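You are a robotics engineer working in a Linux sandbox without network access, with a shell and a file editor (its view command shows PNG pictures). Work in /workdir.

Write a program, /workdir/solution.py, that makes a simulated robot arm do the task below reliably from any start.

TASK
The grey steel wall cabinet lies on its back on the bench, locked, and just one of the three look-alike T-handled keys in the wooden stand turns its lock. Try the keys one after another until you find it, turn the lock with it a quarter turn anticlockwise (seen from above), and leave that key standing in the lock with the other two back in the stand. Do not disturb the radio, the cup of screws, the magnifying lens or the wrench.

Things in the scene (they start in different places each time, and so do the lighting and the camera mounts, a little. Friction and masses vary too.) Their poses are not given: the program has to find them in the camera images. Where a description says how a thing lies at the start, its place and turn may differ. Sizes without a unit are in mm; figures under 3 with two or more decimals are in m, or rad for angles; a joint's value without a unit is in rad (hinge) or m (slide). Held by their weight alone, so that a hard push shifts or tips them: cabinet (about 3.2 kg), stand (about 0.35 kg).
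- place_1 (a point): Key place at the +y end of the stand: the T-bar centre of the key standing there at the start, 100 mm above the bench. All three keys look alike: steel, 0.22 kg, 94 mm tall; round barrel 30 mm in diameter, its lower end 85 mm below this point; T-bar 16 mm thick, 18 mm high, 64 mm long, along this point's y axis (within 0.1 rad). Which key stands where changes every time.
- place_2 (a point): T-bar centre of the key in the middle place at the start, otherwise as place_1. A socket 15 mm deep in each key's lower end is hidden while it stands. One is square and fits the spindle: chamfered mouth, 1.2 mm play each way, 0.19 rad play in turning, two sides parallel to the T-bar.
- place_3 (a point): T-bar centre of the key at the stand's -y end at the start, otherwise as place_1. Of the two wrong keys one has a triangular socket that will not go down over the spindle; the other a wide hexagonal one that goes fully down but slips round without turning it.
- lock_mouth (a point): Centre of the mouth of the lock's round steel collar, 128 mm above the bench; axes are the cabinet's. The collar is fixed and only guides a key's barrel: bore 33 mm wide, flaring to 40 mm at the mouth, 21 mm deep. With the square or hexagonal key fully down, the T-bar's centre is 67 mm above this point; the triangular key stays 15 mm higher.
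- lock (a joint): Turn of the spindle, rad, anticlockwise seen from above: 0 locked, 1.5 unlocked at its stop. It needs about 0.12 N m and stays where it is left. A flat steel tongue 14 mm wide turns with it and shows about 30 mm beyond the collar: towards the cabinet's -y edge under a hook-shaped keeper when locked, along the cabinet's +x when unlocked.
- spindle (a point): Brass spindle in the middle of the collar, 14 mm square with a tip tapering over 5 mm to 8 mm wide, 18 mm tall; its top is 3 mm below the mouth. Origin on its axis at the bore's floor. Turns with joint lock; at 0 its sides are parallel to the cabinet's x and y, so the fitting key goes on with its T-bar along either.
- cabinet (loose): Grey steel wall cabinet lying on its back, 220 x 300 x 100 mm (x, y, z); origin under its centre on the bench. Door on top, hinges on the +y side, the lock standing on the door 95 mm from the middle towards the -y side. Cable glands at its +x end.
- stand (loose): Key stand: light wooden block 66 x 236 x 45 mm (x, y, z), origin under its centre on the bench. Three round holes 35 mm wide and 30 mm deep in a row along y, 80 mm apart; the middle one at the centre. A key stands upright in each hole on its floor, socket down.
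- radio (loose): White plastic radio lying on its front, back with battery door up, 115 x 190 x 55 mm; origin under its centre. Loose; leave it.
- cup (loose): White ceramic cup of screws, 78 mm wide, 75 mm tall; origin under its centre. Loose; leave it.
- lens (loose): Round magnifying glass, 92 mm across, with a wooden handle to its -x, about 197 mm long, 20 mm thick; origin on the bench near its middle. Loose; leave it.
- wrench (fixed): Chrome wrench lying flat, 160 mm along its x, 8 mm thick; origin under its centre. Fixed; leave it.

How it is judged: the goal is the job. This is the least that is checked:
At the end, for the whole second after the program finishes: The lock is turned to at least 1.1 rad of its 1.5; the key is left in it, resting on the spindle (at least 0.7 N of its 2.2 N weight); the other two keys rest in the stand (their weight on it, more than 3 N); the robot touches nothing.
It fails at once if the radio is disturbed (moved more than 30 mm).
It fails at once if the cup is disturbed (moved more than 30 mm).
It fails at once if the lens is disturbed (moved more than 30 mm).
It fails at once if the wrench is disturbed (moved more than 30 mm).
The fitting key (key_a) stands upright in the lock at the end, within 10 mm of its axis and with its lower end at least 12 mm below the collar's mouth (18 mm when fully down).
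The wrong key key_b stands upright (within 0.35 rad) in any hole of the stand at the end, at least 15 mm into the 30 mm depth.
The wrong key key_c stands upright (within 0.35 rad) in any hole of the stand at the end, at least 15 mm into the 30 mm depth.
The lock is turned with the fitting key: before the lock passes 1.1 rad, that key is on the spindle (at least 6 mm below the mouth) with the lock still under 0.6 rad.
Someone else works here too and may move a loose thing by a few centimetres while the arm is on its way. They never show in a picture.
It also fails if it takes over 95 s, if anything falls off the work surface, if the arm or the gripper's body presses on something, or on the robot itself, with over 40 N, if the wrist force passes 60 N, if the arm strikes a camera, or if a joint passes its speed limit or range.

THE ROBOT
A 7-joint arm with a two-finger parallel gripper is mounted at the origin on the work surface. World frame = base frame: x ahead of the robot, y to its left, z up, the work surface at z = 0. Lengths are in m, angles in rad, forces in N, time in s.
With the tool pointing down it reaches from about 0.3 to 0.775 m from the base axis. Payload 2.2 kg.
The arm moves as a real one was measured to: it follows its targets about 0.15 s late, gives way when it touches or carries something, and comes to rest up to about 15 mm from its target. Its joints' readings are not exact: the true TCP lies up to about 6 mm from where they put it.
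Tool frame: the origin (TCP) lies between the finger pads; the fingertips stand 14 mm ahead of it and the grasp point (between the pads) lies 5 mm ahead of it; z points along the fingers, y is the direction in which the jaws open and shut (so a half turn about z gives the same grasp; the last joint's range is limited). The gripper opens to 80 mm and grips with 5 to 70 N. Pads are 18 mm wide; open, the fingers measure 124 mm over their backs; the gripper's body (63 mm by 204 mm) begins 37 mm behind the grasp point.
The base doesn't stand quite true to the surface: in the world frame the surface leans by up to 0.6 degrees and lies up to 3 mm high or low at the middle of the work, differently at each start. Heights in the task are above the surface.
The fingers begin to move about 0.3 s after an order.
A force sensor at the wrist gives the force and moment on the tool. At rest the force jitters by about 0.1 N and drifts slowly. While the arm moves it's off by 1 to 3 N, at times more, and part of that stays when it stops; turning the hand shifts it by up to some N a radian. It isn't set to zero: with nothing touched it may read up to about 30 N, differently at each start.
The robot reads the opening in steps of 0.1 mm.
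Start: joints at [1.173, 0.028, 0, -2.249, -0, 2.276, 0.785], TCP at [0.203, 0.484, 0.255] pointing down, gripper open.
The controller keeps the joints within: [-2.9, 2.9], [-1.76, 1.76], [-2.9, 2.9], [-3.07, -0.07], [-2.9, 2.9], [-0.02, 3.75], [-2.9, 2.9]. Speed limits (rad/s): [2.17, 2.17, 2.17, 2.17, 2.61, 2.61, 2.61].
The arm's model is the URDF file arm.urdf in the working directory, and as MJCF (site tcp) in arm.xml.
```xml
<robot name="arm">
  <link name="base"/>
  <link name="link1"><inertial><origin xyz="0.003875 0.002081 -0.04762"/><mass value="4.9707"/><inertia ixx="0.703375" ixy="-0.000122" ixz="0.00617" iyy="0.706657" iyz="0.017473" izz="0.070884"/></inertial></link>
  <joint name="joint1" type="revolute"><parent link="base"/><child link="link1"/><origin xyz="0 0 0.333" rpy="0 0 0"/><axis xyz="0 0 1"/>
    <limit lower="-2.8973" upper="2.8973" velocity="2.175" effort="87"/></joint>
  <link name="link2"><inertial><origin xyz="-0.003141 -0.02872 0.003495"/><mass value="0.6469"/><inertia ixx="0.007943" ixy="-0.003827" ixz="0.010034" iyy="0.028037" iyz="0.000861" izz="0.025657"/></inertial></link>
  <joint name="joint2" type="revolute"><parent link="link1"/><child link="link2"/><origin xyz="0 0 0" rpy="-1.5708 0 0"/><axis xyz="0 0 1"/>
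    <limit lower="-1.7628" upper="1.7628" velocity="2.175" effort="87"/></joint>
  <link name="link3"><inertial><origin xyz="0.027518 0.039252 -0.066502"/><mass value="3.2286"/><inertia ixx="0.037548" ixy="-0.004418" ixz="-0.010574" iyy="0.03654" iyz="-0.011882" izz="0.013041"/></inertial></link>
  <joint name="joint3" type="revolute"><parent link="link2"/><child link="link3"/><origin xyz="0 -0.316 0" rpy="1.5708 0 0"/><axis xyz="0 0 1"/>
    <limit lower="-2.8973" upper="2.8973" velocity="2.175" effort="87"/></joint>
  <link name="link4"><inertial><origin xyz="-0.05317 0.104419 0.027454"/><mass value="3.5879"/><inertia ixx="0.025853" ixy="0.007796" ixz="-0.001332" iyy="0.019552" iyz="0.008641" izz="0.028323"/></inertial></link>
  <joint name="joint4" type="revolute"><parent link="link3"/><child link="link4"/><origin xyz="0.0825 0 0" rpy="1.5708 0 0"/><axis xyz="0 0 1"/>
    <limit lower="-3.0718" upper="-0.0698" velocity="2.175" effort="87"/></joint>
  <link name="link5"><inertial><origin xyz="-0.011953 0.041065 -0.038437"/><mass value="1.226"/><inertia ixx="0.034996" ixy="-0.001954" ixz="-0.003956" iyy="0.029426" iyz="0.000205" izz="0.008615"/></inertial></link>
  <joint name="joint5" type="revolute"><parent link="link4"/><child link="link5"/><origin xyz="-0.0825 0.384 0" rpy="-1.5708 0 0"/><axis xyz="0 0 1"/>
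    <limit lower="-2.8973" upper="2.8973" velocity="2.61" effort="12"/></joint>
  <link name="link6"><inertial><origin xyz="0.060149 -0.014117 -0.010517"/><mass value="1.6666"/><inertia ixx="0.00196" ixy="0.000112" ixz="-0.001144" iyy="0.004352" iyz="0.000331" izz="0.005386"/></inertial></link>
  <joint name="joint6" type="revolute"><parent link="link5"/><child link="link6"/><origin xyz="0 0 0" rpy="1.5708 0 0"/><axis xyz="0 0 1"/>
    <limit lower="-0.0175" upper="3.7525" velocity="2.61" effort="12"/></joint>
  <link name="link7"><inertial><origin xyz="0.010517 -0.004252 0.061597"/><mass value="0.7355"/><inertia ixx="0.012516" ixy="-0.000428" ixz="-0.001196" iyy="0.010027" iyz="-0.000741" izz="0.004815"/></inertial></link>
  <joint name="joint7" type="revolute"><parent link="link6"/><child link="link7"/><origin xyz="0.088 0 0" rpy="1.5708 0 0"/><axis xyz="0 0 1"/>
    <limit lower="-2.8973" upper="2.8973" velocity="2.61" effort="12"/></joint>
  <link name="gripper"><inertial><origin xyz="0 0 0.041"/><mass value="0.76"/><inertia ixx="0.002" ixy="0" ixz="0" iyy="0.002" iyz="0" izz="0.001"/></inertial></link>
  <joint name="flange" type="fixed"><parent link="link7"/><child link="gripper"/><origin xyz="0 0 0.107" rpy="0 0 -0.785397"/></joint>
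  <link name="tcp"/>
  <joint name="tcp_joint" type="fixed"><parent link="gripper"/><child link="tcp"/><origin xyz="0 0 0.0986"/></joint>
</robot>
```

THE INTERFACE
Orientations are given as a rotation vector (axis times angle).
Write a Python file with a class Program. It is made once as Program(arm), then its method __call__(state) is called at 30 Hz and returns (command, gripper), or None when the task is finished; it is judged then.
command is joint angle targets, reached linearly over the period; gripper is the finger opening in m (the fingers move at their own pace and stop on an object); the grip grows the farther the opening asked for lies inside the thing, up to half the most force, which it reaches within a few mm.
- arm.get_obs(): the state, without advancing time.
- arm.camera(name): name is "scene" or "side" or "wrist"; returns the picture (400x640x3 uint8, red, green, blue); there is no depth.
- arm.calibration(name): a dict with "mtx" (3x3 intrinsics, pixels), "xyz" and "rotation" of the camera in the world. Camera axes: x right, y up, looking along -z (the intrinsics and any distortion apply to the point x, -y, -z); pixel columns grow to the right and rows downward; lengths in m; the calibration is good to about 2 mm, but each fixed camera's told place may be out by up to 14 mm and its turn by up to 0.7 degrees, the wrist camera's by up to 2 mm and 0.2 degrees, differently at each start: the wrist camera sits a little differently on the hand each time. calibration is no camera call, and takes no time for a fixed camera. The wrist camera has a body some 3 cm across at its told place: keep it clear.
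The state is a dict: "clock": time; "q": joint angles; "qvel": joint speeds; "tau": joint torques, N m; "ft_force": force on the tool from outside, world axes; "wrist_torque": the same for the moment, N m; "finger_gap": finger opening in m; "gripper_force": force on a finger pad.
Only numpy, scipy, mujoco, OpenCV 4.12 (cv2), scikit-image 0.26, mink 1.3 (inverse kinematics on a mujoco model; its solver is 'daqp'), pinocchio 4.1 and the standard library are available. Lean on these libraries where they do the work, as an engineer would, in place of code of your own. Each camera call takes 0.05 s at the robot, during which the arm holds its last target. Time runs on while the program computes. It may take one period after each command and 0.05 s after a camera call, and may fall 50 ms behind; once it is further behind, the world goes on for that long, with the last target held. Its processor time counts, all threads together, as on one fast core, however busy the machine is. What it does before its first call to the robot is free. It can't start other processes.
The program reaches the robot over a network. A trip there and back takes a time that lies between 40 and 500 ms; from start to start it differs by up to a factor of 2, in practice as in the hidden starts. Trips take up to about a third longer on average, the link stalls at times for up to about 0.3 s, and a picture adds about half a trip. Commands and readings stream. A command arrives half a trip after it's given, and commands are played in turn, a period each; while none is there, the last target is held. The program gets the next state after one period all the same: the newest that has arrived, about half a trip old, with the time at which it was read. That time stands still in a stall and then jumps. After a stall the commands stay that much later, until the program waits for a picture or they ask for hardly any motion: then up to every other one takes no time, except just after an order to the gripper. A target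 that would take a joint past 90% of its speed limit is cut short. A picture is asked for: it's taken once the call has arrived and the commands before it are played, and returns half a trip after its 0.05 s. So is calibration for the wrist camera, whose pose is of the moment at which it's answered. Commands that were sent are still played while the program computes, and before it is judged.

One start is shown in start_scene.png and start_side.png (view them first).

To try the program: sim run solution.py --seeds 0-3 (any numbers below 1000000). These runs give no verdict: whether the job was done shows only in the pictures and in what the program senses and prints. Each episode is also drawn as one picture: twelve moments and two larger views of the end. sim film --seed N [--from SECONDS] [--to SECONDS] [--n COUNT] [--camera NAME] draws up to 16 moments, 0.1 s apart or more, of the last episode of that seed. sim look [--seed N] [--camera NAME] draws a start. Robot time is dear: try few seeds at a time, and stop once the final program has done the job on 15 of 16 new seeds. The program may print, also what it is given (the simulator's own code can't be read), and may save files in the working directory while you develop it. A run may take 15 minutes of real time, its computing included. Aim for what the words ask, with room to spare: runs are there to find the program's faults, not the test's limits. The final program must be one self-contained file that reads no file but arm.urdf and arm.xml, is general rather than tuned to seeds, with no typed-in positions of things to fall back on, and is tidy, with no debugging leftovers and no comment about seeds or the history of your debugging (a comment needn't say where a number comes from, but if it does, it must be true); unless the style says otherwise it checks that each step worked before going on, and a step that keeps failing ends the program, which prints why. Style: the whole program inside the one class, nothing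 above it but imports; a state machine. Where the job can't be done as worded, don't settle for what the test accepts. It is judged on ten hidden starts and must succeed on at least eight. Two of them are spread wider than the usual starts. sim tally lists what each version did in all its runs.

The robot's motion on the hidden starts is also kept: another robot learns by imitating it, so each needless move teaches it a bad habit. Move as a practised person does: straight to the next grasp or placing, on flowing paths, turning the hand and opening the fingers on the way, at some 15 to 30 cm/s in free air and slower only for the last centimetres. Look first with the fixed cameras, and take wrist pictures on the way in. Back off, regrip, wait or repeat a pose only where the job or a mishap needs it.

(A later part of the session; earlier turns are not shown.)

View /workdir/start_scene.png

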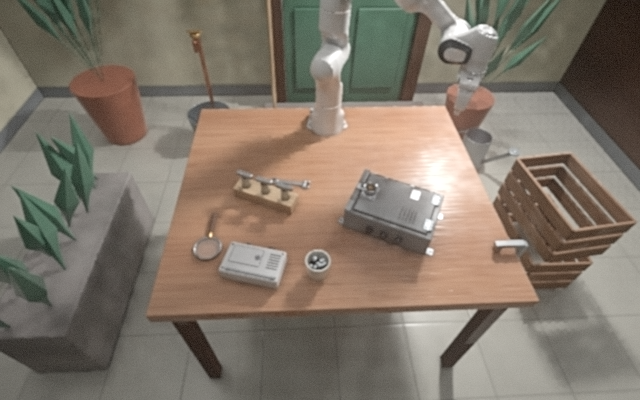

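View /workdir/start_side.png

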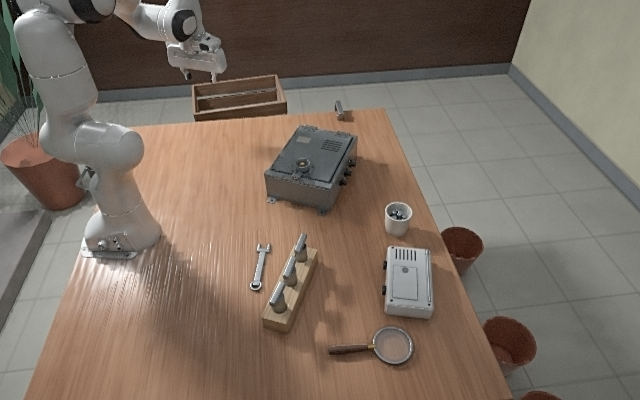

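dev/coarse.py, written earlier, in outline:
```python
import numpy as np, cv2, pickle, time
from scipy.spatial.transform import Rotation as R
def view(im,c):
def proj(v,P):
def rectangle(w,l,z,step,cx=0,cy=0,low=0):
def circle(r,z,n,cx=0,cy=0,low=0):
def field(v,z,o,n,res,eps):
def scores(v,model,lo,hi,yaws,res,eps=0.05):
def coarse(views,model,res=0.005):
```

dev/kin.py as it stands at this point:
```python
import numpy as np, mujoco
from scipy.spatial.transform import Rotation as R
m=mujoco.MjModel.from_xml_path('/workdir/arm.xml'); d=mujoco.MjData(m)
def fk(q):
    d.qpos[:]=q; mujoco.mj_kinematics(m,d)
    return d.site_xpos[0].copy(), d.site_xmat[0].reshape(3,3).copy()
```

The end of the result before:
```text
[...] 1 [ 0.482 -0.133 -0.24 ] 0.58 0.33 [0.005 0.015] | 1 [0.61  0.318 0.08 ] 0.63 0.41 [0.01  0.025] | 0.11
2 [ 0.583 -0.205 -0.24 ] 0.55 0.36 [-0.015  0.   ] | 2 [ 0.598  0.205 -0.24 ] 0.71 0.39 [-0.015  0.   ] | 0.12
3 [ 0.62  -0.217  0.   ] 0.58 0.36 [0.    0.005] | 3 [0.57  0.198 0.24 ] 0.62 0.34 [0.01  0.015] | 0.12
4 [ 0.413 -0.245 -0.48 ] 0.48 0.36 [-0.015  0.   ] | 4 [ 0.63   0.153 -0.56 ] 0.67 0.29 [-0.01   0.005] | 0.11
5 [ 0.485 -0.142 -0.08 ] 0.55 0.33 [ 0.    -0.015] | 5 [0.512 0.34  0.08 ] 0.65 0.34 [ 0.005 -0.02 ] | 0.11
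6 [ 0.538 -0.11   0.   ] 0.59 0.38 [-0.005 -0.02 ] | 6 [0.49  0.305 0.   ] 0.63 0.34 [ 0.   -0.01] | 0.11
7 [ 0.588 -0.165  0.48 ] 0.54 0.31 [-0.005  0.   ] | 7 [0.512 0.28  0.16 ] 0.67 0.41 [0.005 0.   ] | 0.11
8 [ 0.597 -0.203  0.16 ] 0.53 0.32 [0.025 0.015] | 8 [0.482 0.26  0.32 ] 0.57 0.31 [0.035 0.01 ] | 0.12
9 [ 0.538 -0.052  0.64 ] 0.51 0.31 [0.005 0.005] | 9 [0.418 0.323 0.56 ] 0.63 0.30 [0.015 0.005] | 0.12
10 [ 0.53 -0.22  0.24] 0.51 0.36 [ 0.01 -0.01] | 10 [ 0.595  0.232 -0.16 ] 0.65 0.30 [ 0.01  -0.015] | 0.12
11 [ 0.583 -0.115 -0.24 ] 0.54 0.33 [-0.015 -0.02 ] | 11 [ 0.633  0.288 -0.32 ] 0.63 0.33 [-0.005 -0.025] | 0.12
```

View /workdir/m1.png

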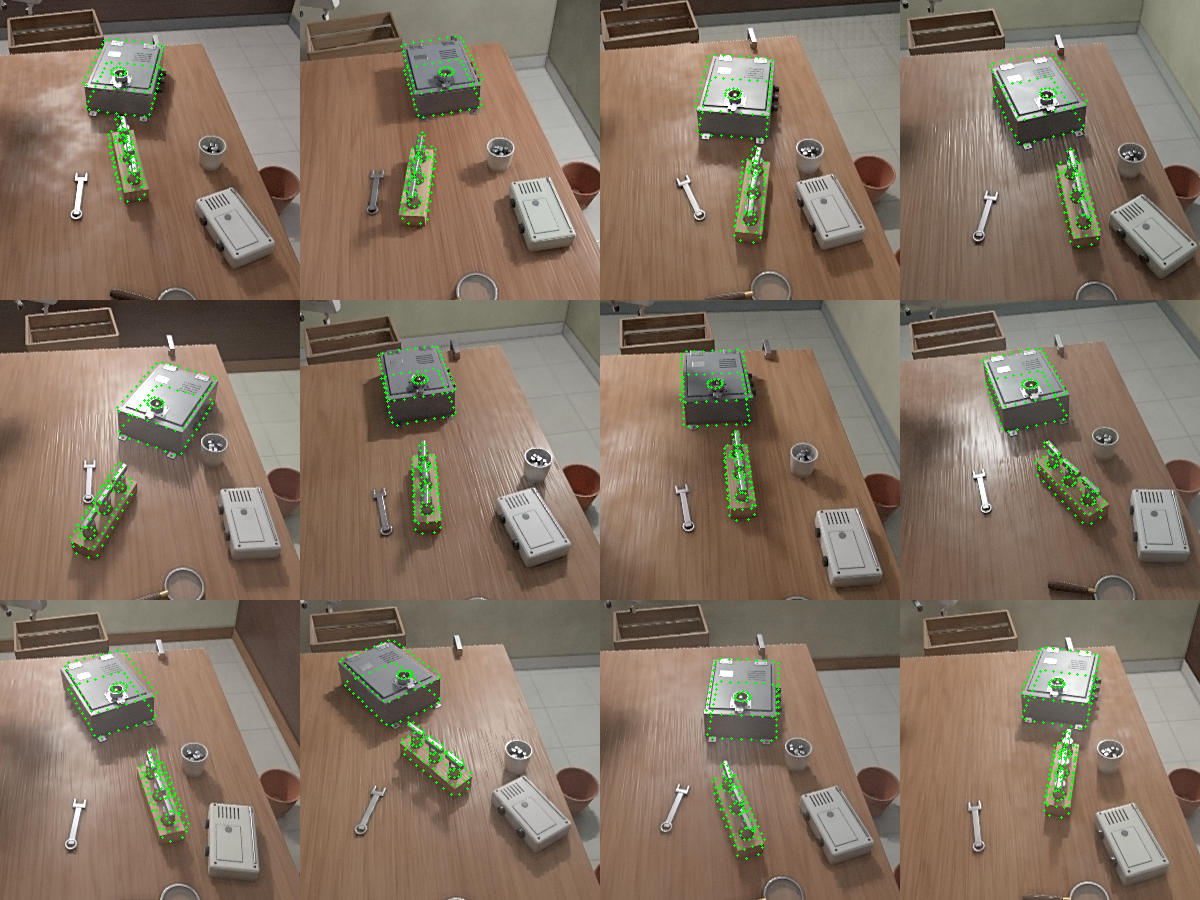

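```bash
cd /workdir; cat > dev/base.py <<'E'
import numpy as np, pickle, mujoco, mink, sys
sys.path.insert(0,'/workdir/dev')
import coarse as C
from scipy.spatial.transform import Rotation as R
def down(yaw):
    c,s=np.cos(yaw),np.sin(yaw); return np.array([[c,s,0],[s,-c,0],[0,0,-1.]])
class Base:
    name='x'
    def __init__(s,arm):
        s.arm=arm; s.m=mujoco.MjModel.from_xml_path('/workdir/arm.xml'); s.cfg=mink.Configuration(s.m); s.d=mujoco.MjData(s.m)
        s.task=mink.FrameTask('tcp','site',1.,1.); s.post=mink.PostureTask(s.m,cost=[0,0,.02,0,0,0,0]); s.post.set_target(np.zeros(7))
        s.log=[];s.pics=[];s.g=0.08;s.gen=None;s.label=''
    def fk(s,q):
        s.d.qpos[:]=q; mujoco.mj_kinematics(s.m,s.d); return s.d.site_xpos[0].copy(), s.d.site_xmat[0].reshape(3,3).copy()
    def ik(s,x):
        s.task.set_target(mink.SE3.from_rotation_and_translation(mink.SO3.from_matrix(down(x[3])),x[:3]))
        for _ in range(2): s.cfg.integrate_inplace(mink.solve_ik(s.cfg,[s.task,s.post],1.,'daqp',1e-6),1.)
        return s.cfg.q.copy()
    def __call__(s,st):
        s.st=st
        if s.gen is None:
            s.cfg.update(st['q']); p,Rm=s.fk(st['q']); s.x=np.r_[p,np.arctan2(Rm[1,0],Rm[0,0])]; s.gen=s.script(); s.off=np.zeros(7)
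        try: next(s.gen)
        except StopIteration:
            pickle.dump(dict(log=s.log,pics=s.pics,stand=s.stand,cab=s.cab),open(f'/workdir/dev/data/{s.name}_{s.tag}.pk','wb')); print(s.tag); return None
        s.qd=s.ik(s.x); q=s.qd+s.off
        s.log.append(dict(st,cmd=q,qd=s.qd,x=s.x.copy(),label=s.label,g=s.g))
        return q,s.g
    def move(s,x,T):
        x0=s.x.copy();n=int(T*30)
        for k in range(1,n+1):
            u=k/n; s.x=x0+(np.array(x)-x0)*u**3*(10-15*u+6*u*u); yield
    def wait(s,T):
        for k in range(int(T*30)): yield
    def snap(s,cam='wrist'):
        im=s.arm.camera(cam); st=s.arm.get_obs(); c=s.arm.calibration(cam)
        s.pics.append(dict(im=im,c=c,st=st,label=s.label,cam=cam,k=len(s.log)))
    def survey(s):
        V=[C.view(s.arm.camera(c),s.arm.calibration(c)) for c in('scene','side')]
        s.tag='%05d'%(int(abs(V[0]['p'][0])*1e7)%100000)
        s.stand=C.coarse(V,C.STAND)[0]; s.cab=C.coarse(V,C.CAB)[0]
E
cat > dev/ex1.py <<'E'
import sys; sys.path.insert(0,'/workdir/dev')
from base import *
class Program(Base):
    name='ex1'
    def script(s):
        s.survey()
        L=C.place(np.array([[0,-.095,0]]),s.cab)[0]; K=C.place(np.array([[0,.08,0]]),s.stand)[0]
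        yl=s.cab[2]+np.pi/2; yk=s.stand[2]+np.pi/2
        s.label='lock'
        yield from s.move([L[0],L[1],.30,yl],1.8); yield from s.wait(.6); s.snap()
        yield from s.move([L[0],L[1],.235,yl],.8); yield from s.wait(.6); s.snap()
        s.label='stand'
        yield from s.move([K[0],K[1],.235,yk],1.6); yield from s.wait(.6); s.snap()
        yield from s.move([K[0],K[1],.165,yk],.8); yield from s.wait(.6); s.snap()
        s.label='ramp'
        x=s.x.copy()
        for a in range(4):
            d=np.zeros(4); d[a]=[.015,.015,.015,.2][a]
            yield from s.move(x+d,1.); yield from s.wait(.3); yield from s.move(x,1.); yield from s.wait(.3)
        s.g=0.016; yield from s.wait(1.2); s.snap()
E
sim run dev/ex1.py --seeds 0-1
```

```text
seed 0: ran (22.02 s, 0.13 s of it while the program computed)
  peaks (forces smoothed over 0.04 s; joint_speed as a share of its limit): {'wrist_N': 1.48, 'joint_speed': 0.37}
  printed:
    46972
seed 1: ran (21.87 s, 0.14 s of it while the program computed)
  peaks (forces smoothed over 0.04 s; joint_speed as a share of its limit): {'wrist_N': 1.8, 'joint_speed': 0.54}
  printed:
    90320
seed 0 drawn, picture: /workdir/pics/film_16_0.png
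seed 1 drawn, picture: /workdir/pics/film_16_1.png
2 run
```

```bash
cd /workdir; python -c "import matplotlib; print(matplotlib.__version__)"; cat > dev/showpics.py <<'E'
import sys,pickle,cv2,numpy as np
ims=[]
for f in sys.argv[1:]:
    for p in pickle.load(open(f,'rb'))['pics']:
        im=p['im'][...,::-1].copy(); cv2.putText(im,'%d %s %.1f'%(len(ims),p['label'],p['st']['clock']),(5,15),0,.5,(0,255,255)); ims.append(im)
while len(ims)%3: ims.append(0*ims[0])
cv2.imwrite('m1.png',np.vstack([np.hstack(ims[i:i+3]) for i in range(0,len(ims),3)]))
E
python dev/showpics.py dev/data/ex1_*
```

View /workdir/m1.png

```text
Traceback (most recent call last):
  File "<string>", line 1, in <module>
    import matplotlib; print(matplotlib.__version__)
    ^^^^^^^^^^^^^^^^^
ModuleNotFoundError: No module named 'matplotlib'
```

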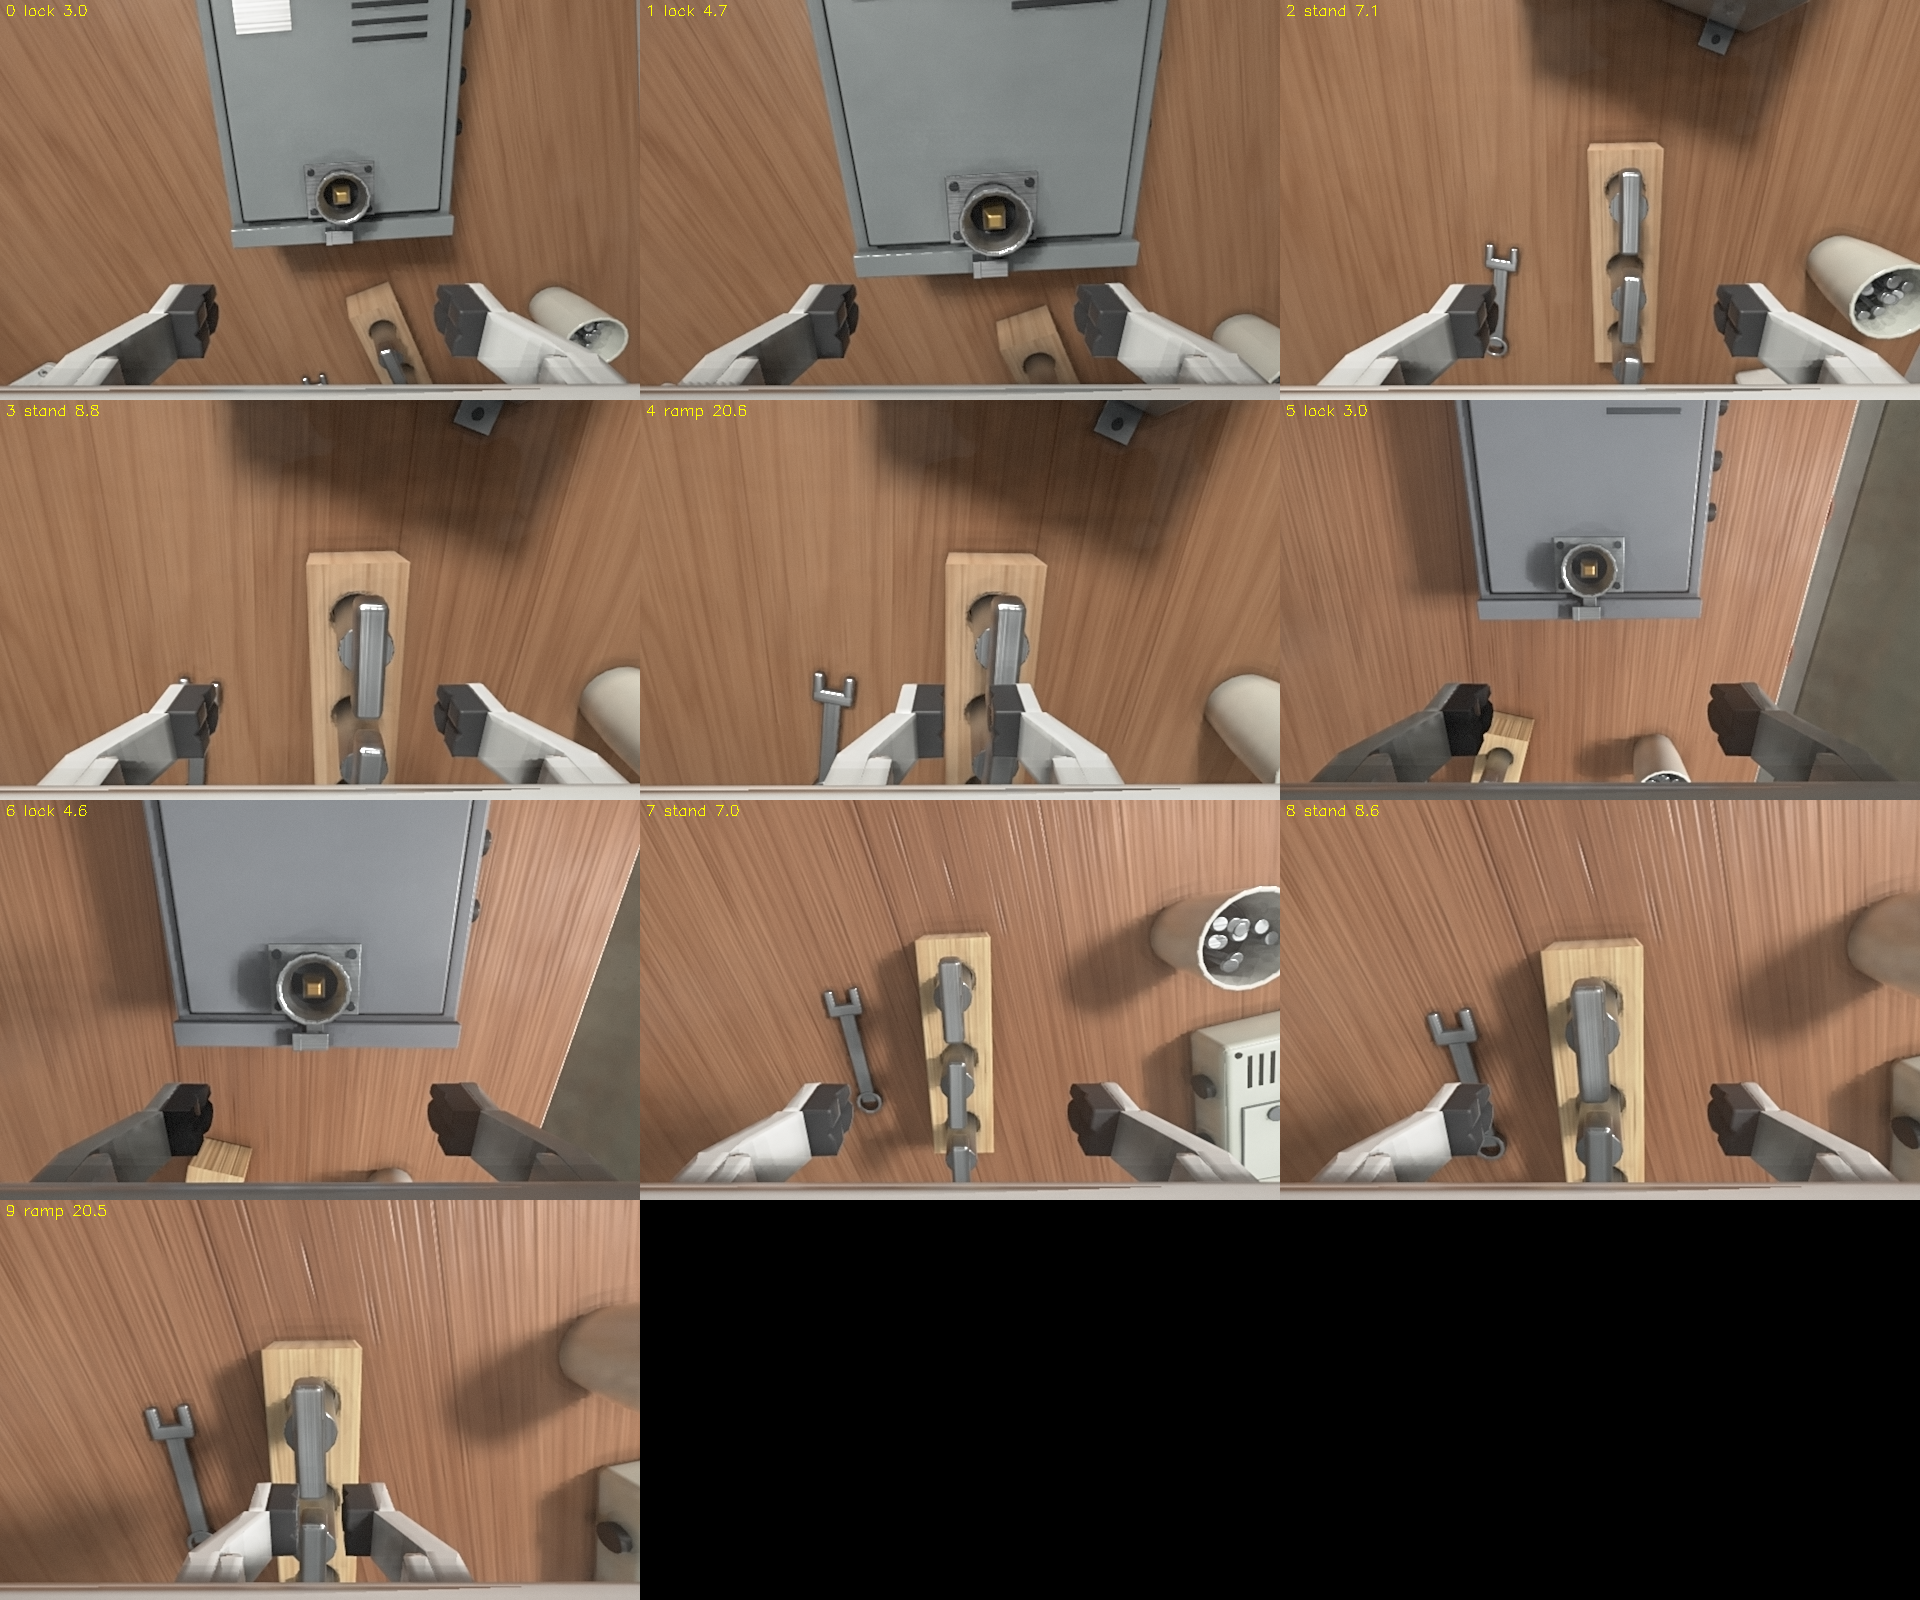

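```bash
cd /workdir; cat > dev/plot.py <<'E'
import numpy as np,cv2
COL=[(0,0,220),(0,160,0),(220,0,0),(0,160,200),(200,0,200),(160,160,0),(0,0,0)]
def plot(t,panels,fn='m1.png',W=1700,H=230,marks=()):
    out=[]
    for name,Y in panels:
        Y=np.array(Y,float).reshape(len(t),-1); im=np.full((H,W,3),255,np.uint8); lo,hi=np.nanmin(Y),np.nanmax(Y); hi+=1e-9
        X=lambda a:60+(a-t[0])/(t[-1]-t[0])*(W-70); Z=lambda y:H-15-(y-lo)/(hi-lo)*(H-25)
        st=10**np.floor(np.log10((hi-lo)/2)); st*=1 if (hi-lo)/st<8 else 2 if (hi-lo)/st<14 else 5
        for y in np.arange(np.ceil(lo/st)*st,hi,st):
            cv2.line(im,(60,int(Z(y))),(W,int(Z(y))),(215,215,215)); cv2.putText(im,'%.3g'%round(y,6),(2,int(Z(y))+4),0,.4,(0,0,0))
        for a in np.arange(np.ceil(t[0]),t[-1]):
            cv2.line(im,(int(X(a)),0),(int(X(a)),H),(215,215,215)); cv2.putText(im,'%d'%a,(int(X(a)),H-2),0,.35,(0,0,0))
        for a,l in marks:
            cv2.line(im,(int(X(a)),0),(int(X(a)),H),(120,120,120))
            if not out: cv2.putText(im,l,(int(X(a))+2,28),0,.4,(0,0,0))
        for k in range(Y.shape[1]): cv2.polylines(im,[np.c_[X(t)*8,Z(Y[:,k])*8].astype(np.int32)],False,COL[k%7],1,cv2.LINE_AA,3)
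        cv2.putText(im,name,(70,14),0,.5,(0,0,0)); out.append(im)
    cv2.imwrite(fn,np.vstack(out))
E
cat > dev/p1.py <<'E'
import sys,pickle; from plot import *; from kin import *
L=pickle.load(open(sys.argv[1],'rb'))['log'][1:]
g=lambda k:np.array([l[k] for l in L]); t=g('clock')
if len(sys.argv)>2: L=[l for l in L if float(sys.argv[2])<l['clock']<float(sys.argv[3])]; t=g('clock')
P=np.array([fk(q)[0] for q in g('q')]); Pc=np.array([fk(q)[0] for q in g('cmd')])
plot(t,[('p-x mm',np.clip((P-g('x')[:,:3])*1e3,-20,20)),('cmd-q mrad',np.clip((g('cmd')-g('q'))*1e3,-40,40)),('qvel',g('qvel')),('F',g('ft_force')-g('ft_force')[0]),('T',g('wrist_torque')-g('wrist_torque')[0]),('tau567',g('tau')[:,4:]-g('tau')[0,4:]),('gap',g('finger_gap'))])
E
python dev/p1.py dev/data/ex1_46972.pk
```

View /workdir/m1.png

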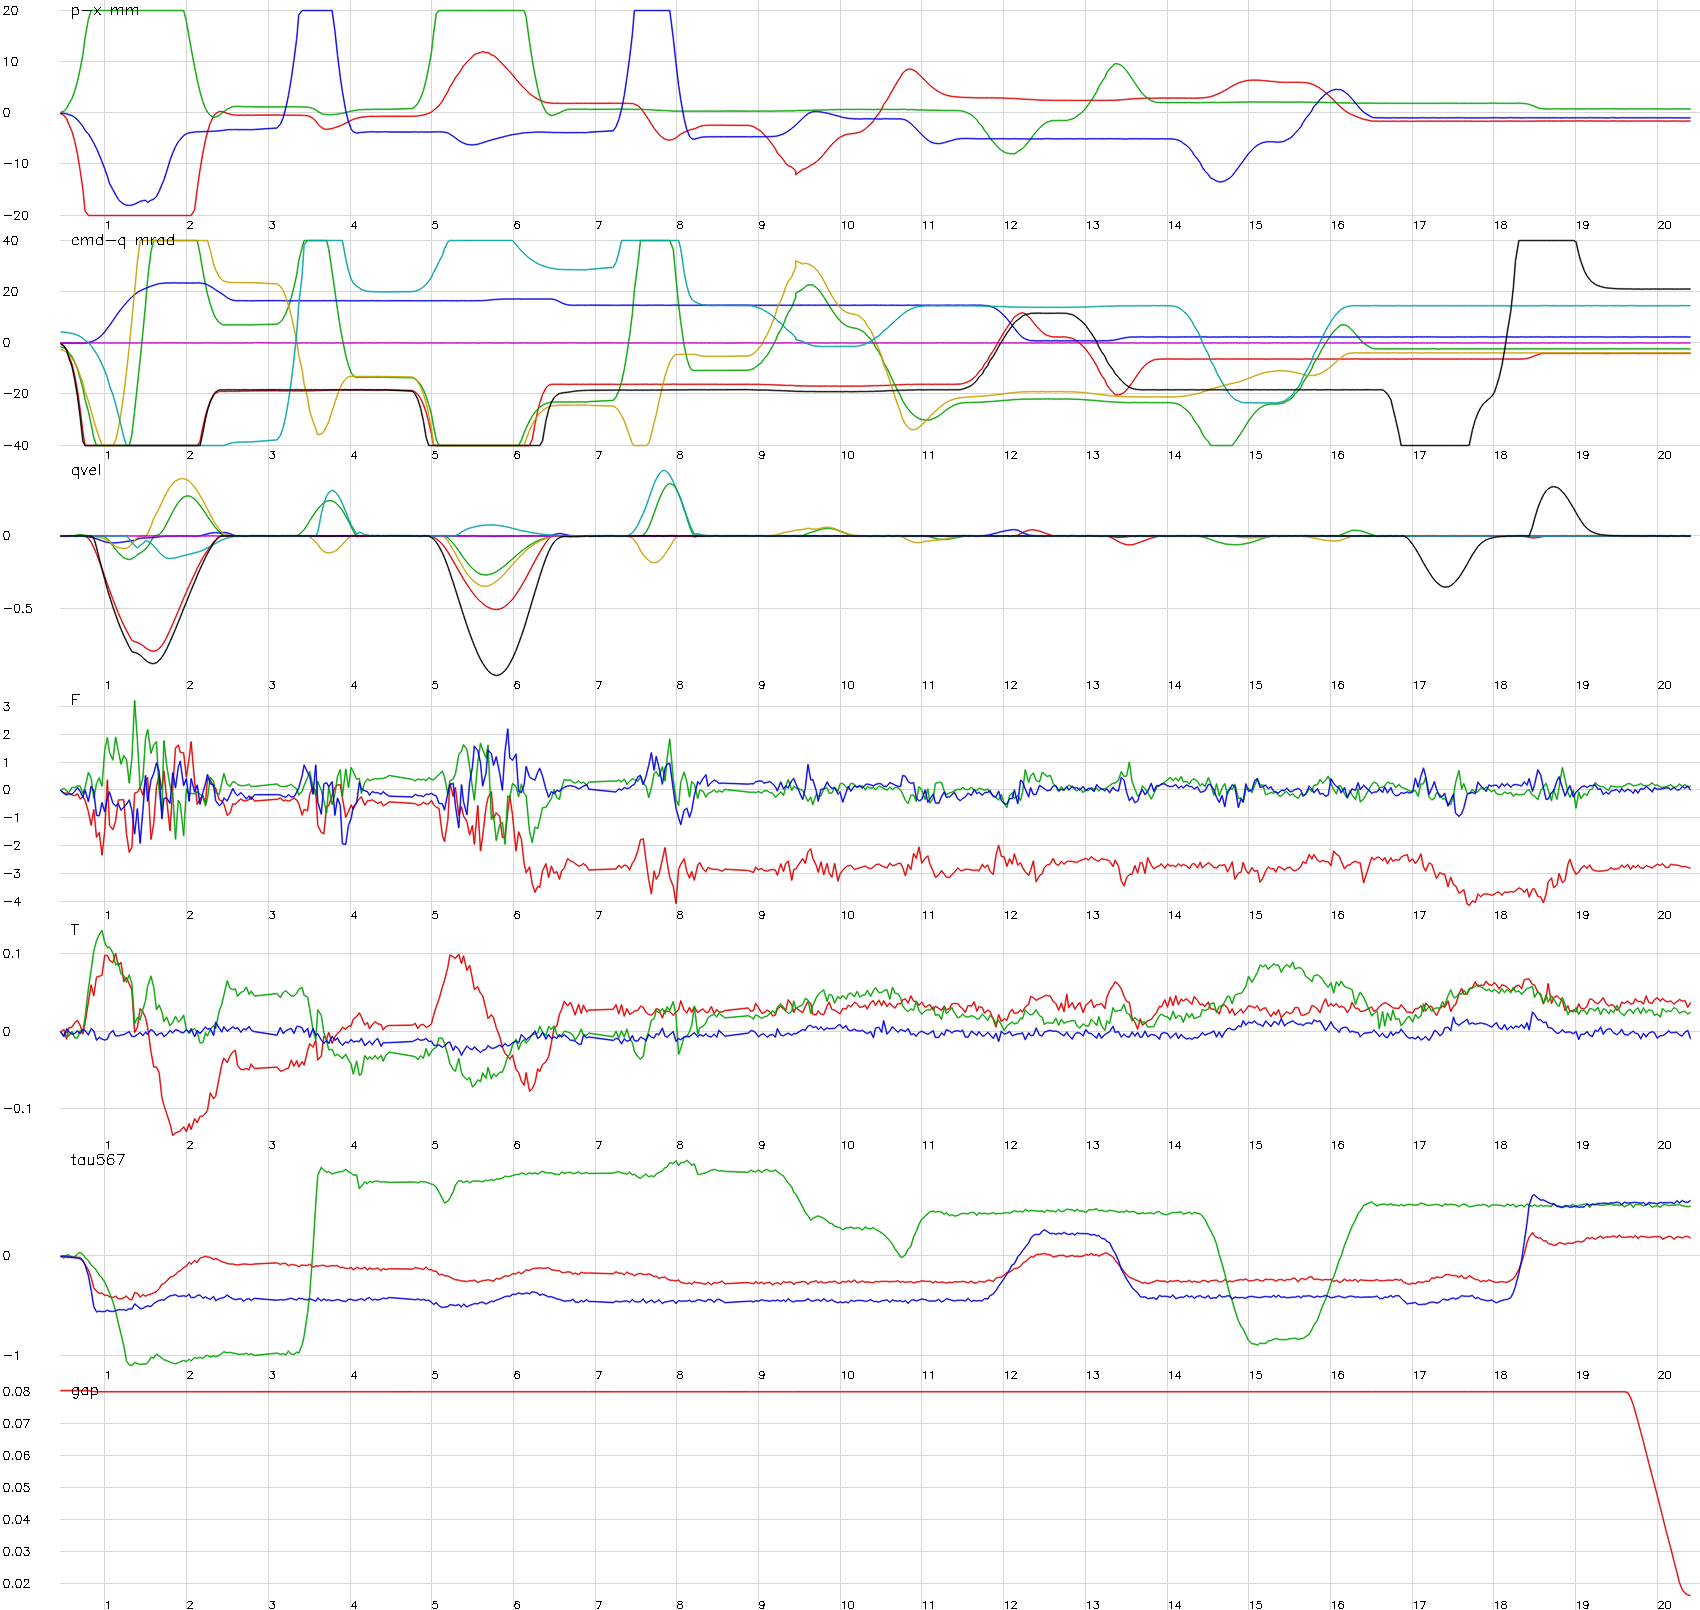

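```bash
cd /workdir; cat > dev/ident.py <<'E'
import sys,pickle; from plot import *; from kin import *
np.set_printoptions(precision=3,suppress=True,linewidth=160)
from scipy.signal import savgol_filter
for f in sys.argv[1:]:
    L=pickle.load(open(f,'rb'))['log'][1:]
    g=lambda k:np.array([l[k] for l in L]); t=g('clock');Q=g('q');V=g('qvel');C=g('cmd');tau=g('tau')
    A=savgol_filter(V,5,2,deriv=1,delta=1/30,axis=0)
    G=[];Js=[];ID=[]
    for q,v,a in zip(Q,V,A):
        d.qpos[:]=q;d.qvel[:]=v;mujoco.mj_forward(m,d);G.append(d.qfrc_bias.copy());J=np.zeros((6,7));
        mujoco.mj_jacSite(m,d,J[:3],J[3:],0); Js.append(J); r=np.zeros(7); mujoco.mj_mulM(m,d,r,a); ID.append(r)
    G=np.array(G);Js=np.array(Js);ID=np.array(ID);u=tau-G
    best=None
    for off in (0,.05,.0986,.13,.2056):
      JJ=Js.copy(); 
      for k in range(len(JJ)): JJ[k,:3]+=np.cross(JJ[k,3:].T,[0,0,off]).T
      for dl in np.arange(1,6,.5):
        n=np.arange(len(t)); Cd=np.array([np.interp(n-dl,n,c) for c in C.T]).T; E=Cd-Q
        rows=[]
        for J,e,v in zip(JJ,E,V):
            rows.append(np.c_[np.diag(e),J[:3].T@J[:3]@e,J[3:].T@J[3:]@e,-np.diag(v),-J[:3].T@J[:3]@v,-J[3:].T@J[3:]@v,np.eye(7)])
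        X=np.vstack(rows);y=u.ravel();w=np.ones(len(y))
        for _ in range(6):
            p=np.linalg.lstsq(X*w[:,None],y*w,rcond=None)[0];r=X@p-y;w=1/np.sqrt(1+(r/.05)**2)
        s=np.abs(r).mean()
        if best is None or s<best[0]: best=(s,off,dl,p)
    s,off,dl,p=best;print(f,s,off,dl,'\nK',p[:9],'\nD',p[9:18],'\nb',p[18:])
    fr=u-ID
    for j in range(7):
        print(j,[ (np.median(fr[k,j]).round(2),k.sum()) if k.any() else None for k in (V[:,j]<-.1,(V[:,j]<-.008)&(V[:,j]>-.1),(V[:,j]>.008)&(V[:,j]<.1),V[:,j]>.1)])
plot(t,[('j%d'%j,np.c_[fr[:,j],np.clip(V[:,j]*20,-1,1)]) for j in range(7)])
E
python dev/ident.py dev/data/ex1_* | sed 's/np.float64//g;s/np.int64//g'
```

View /workdir/m1.png

```text
dev/data/ex1_46972.pk 0.052329412231011264 0.0986 5.5 
K [ 39.37   30.39   50.314  25.481  48.671  25.383   9.485 737.056  15.279] 
D [ 4.82   6.579  0.894  5.513 -2.852  2.021  0.876 39.013  2.234] 
b [-0.19  -0.071 -0.18  -0.039 -0.042 -0.028 -0.059]
0 [((-0.93), (76)), ((-1.11), (35)), ((0.54), (11)), None]
1 [((-2.77), (34)), ((-2.74), (54)), ((-0.43), (48)), ((-0.47), (45))]
2 [None, ((-0.48), (25)), ((0.59), (29)), None]
3 [((-0.12), (41)), ((-0.16), (85)), ((1.61), (35)), ((1.58), (23))]
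4 [None, None, None, None]
5 [((-1.02), (16)), ((-1.0), (22)), ((0.93), (47)), ((0.99), (29))]
6 [((-0.49), (102)), ((-0.49), (25)), ((0.49), (8)), ((0.48), (18))]
dev/data/ex1_90320.pk 0.05839923364429048 0.0986 5.5 
K [ 40.625  29.129  48.893  24.988  20.908  25.311   9.492 761.313  15.282] 
D [ 4.389  6.256  2.042  5.606  0.364  1.77   0.901 36.138  2.047] 
b [ 0.031  0.107  0.018  0.046 -0.043 -0.018 -0.057]
0 [((-0.73), (77)), ((-0.86), (34)), ((0.78), (12)), None]
1 [((-2.89), (33)), ((-2.57), (51)), ((-0.26), (46)), ((-0.34), (52))]
2 [None, ((-0.45), (24)), ((0.81), (34)), None]
3 [((0.07), (49)), ((-0.07), (61)), ((1.68), (33)), ((1.65), (31))]
4 [None, None, None, None]
5 [((-0.97), (27)), ((-0.89), (10)), ((0.95), (33)), ((0.97), (53))]
6 [((-0.5), (87)), ((-0.5), (29)), ((0.5), (10)), ((0.48), (17))]
```

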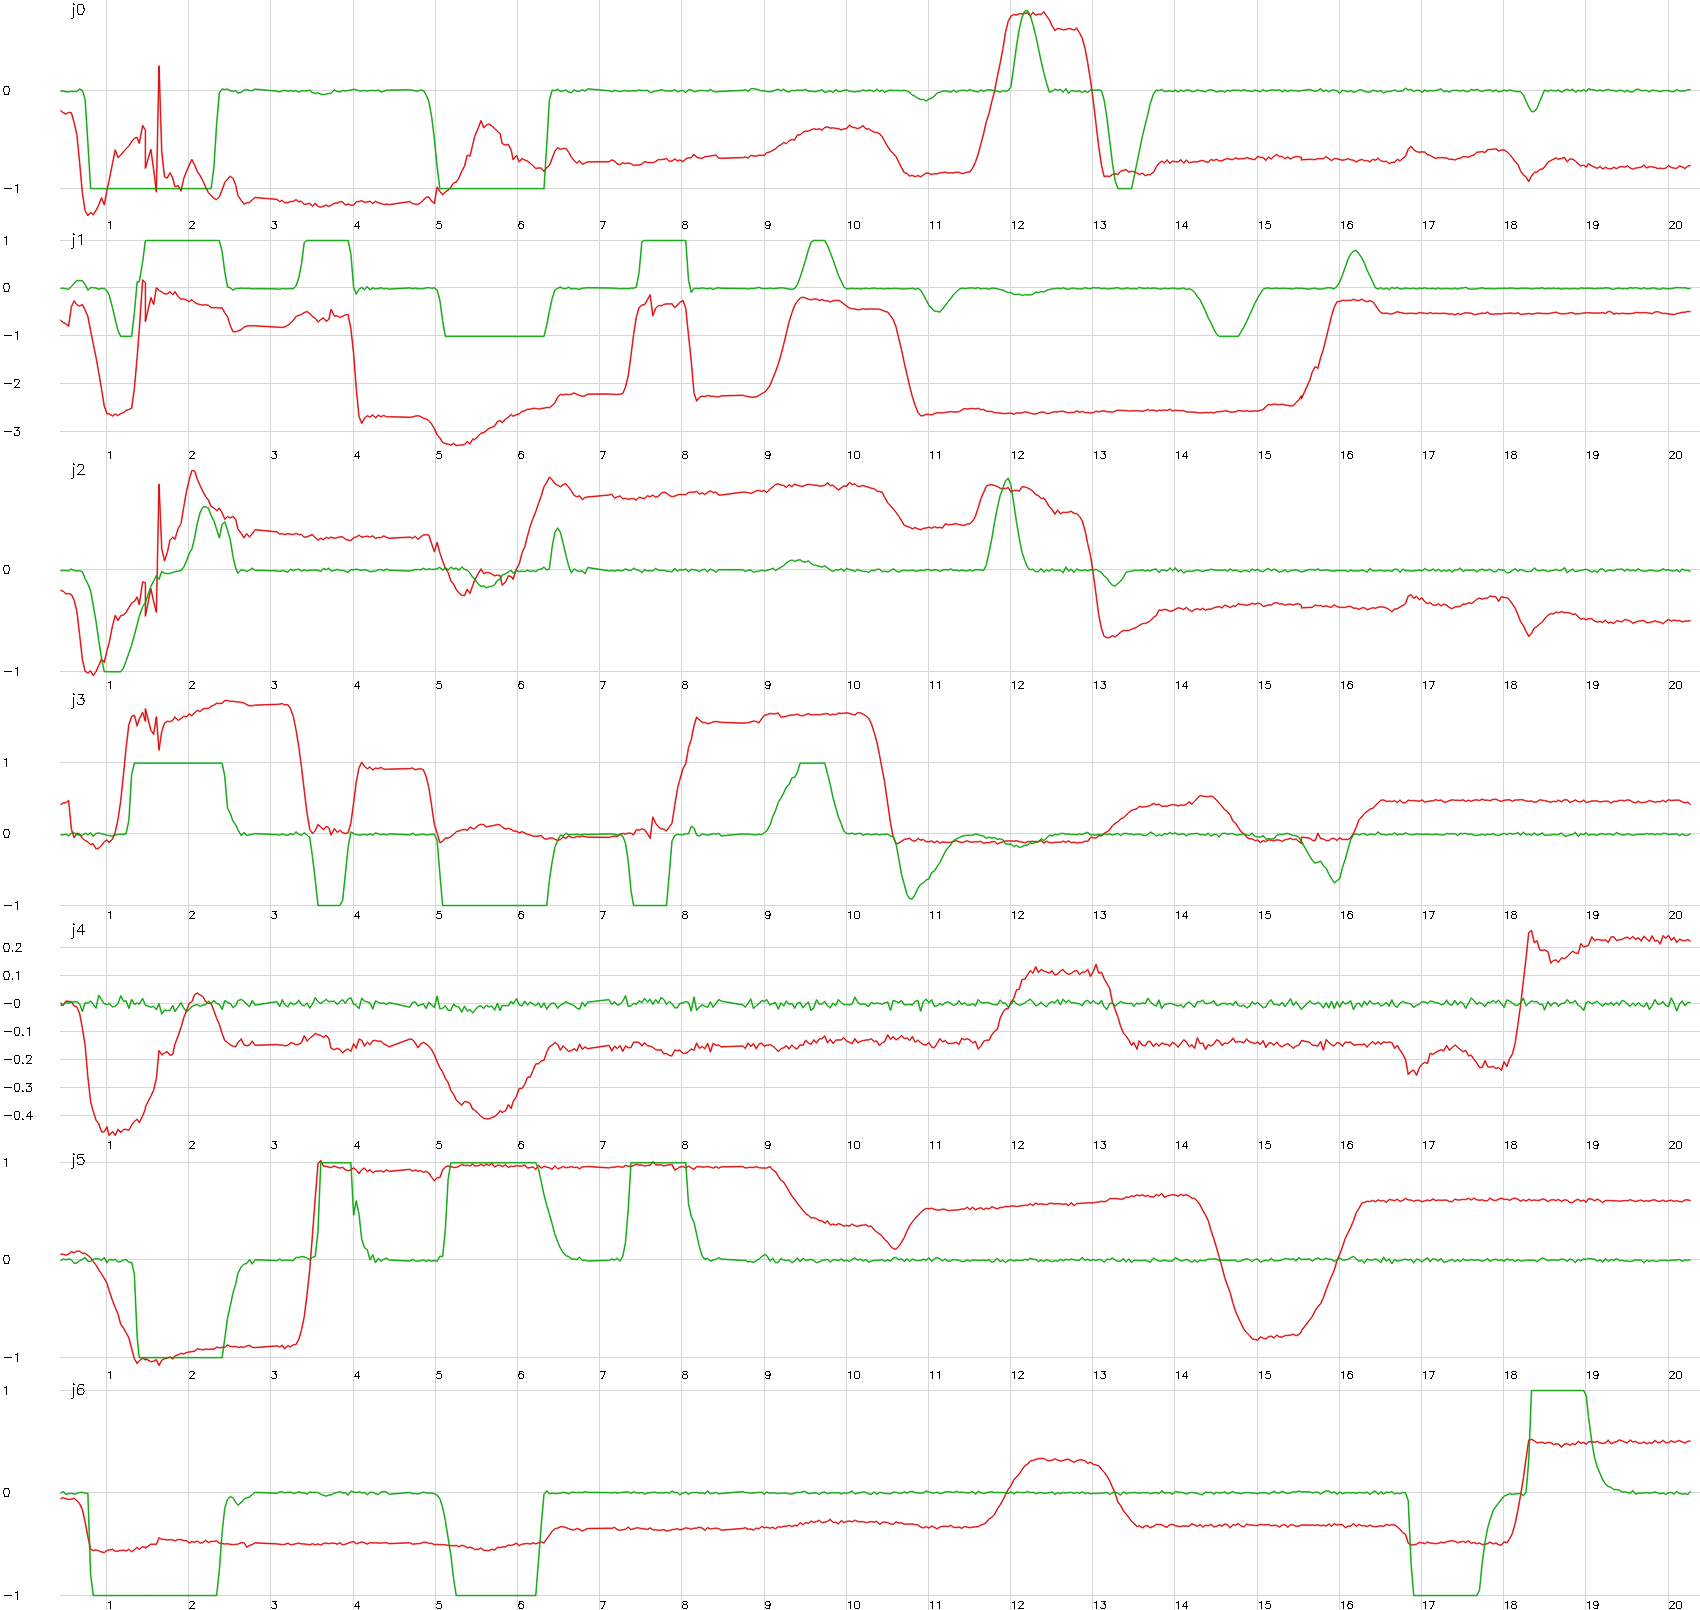

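```bash
cd /workdir; cat > dev/ident2.py <<'E'
import sys,pickle; from plot import *; from kin import *
from scipy.signal import lfilter
np.set_printoptions(precision=3,suppress=True,linewidth=160)
Kq=np.array([40,30,50,25,35,25,10.]);Dq=np.array([4,6,5,5,3,2,1.]);Kx=np.array([750]*3+[15.]*3);Dx=np.array([37]*3+[2.]*3)
for f in sys.argv[1:]:
    D=pickle.load(open(f,'rb'));L=D['log']
    g=lambda k:np.array([l[k] for l in L]); t=g('clock');Q=g('q');V=g('qvel');C=g('cmd');tau=g('tau')
    E=[];Ks=[];H=[]
    for q,v,ta in zip(Q,V,tau):
        d.qpos[:]=q;d.qvel[:]=v;mujoco.mj_forward(m,d);J=np.zeros((6,7));mujoco.mj_jac(m,d,J[:3],J[3:],d.xpos[8],8)
        K=np.diag(Kq)+J.T@(Kx[:,None]*J);Dm=np.diag(Dq)+J.T@(Dx[:,None]*J)
        E.append(q+np.linalg.solve(K,ta-d.qfrc_bias+Dm@v))
    E=np.array(E)
    ks=[0]+[p['k'] for p in D['pics']]
    for a,b in zip(ks[:-1],ks[1:]):
        best=[]
        tt=np.arange(t[a+1]-.5,t[b-1]+.01,.002); tc=t[a+1]+(np.arange(len(t))-a-1)/30
        Cf=np.array([np.interp(tt,tc,c) for c in C.T]).T
        for T in(1e-4,.02,.04,.06,.08,.1):
            al=np.exp(-.002/T);F=lfilter([1-al],[1,-al],Cf-Cf[0],axis=0)+Cf[0]
            for dl in np.arange(0,.3,.005):
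                P=np.array([np.interp(t[a+1:b]-dl,tt,c) for c in F.T]).T
                best.append((np.abs(P-E[a+1:b]).mean()*1e3,T,dl))
        print(a,b,np.array(sorted(best)[0]),np.array(min(x for x in best if x[1]<.01)),np.diff(t[a+1:b]).max())
    print([ (round(p['st']['clock']-t[p['k']-1],3)) for p in D['pics']])
E
python dev/ident2.py dev/data/ex1_*
```

```text
0 72 [1.803 0.06  0.135] [1.992 0.    0.19 ] 0.04170000000000007
72 114 [1.011 0.    0.195] [1.011 0.    0.195] 0.041700000000000514
114 180 [1.444 0.04  0.14 ] [1.474 0.    0.18 ] 0.041700000000000514
180 222 [0.952 0.    0.185] [0.952 0.    0.185] 0.041700000000000514
222 570 [0.835 0.    0.2  ] [0.835 0.    0.2  ] 0.10000000000000142
[np.float64(0.217), np.float64(0.217), np.float64(0.208), np.float64(0.208), np.float64(0.217)]
0 72 [2.271 0.06  0.125] [2.508 0.    0.185] 0.06660000000000021
72 114 [0.821 0.02  0.165] [0.821 0.    0.18 ] 0.04170000000000007
114 180 [1.442 0.06  0.135] [1.636 0.    0.19 ] 0.041700000000000514
180 222 [0.859 0.04  0.135] [0.867 0.    0.175] 0.04159999999999986
222 570 [0.864 0.04  0.15 ] [0.864 0.    0.19 ] 0.09999999999999964
[np.float64(0.2), np.float64(0.183), np.float64(0.183), np.float64(0.183), np.float64(0.192)]
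```

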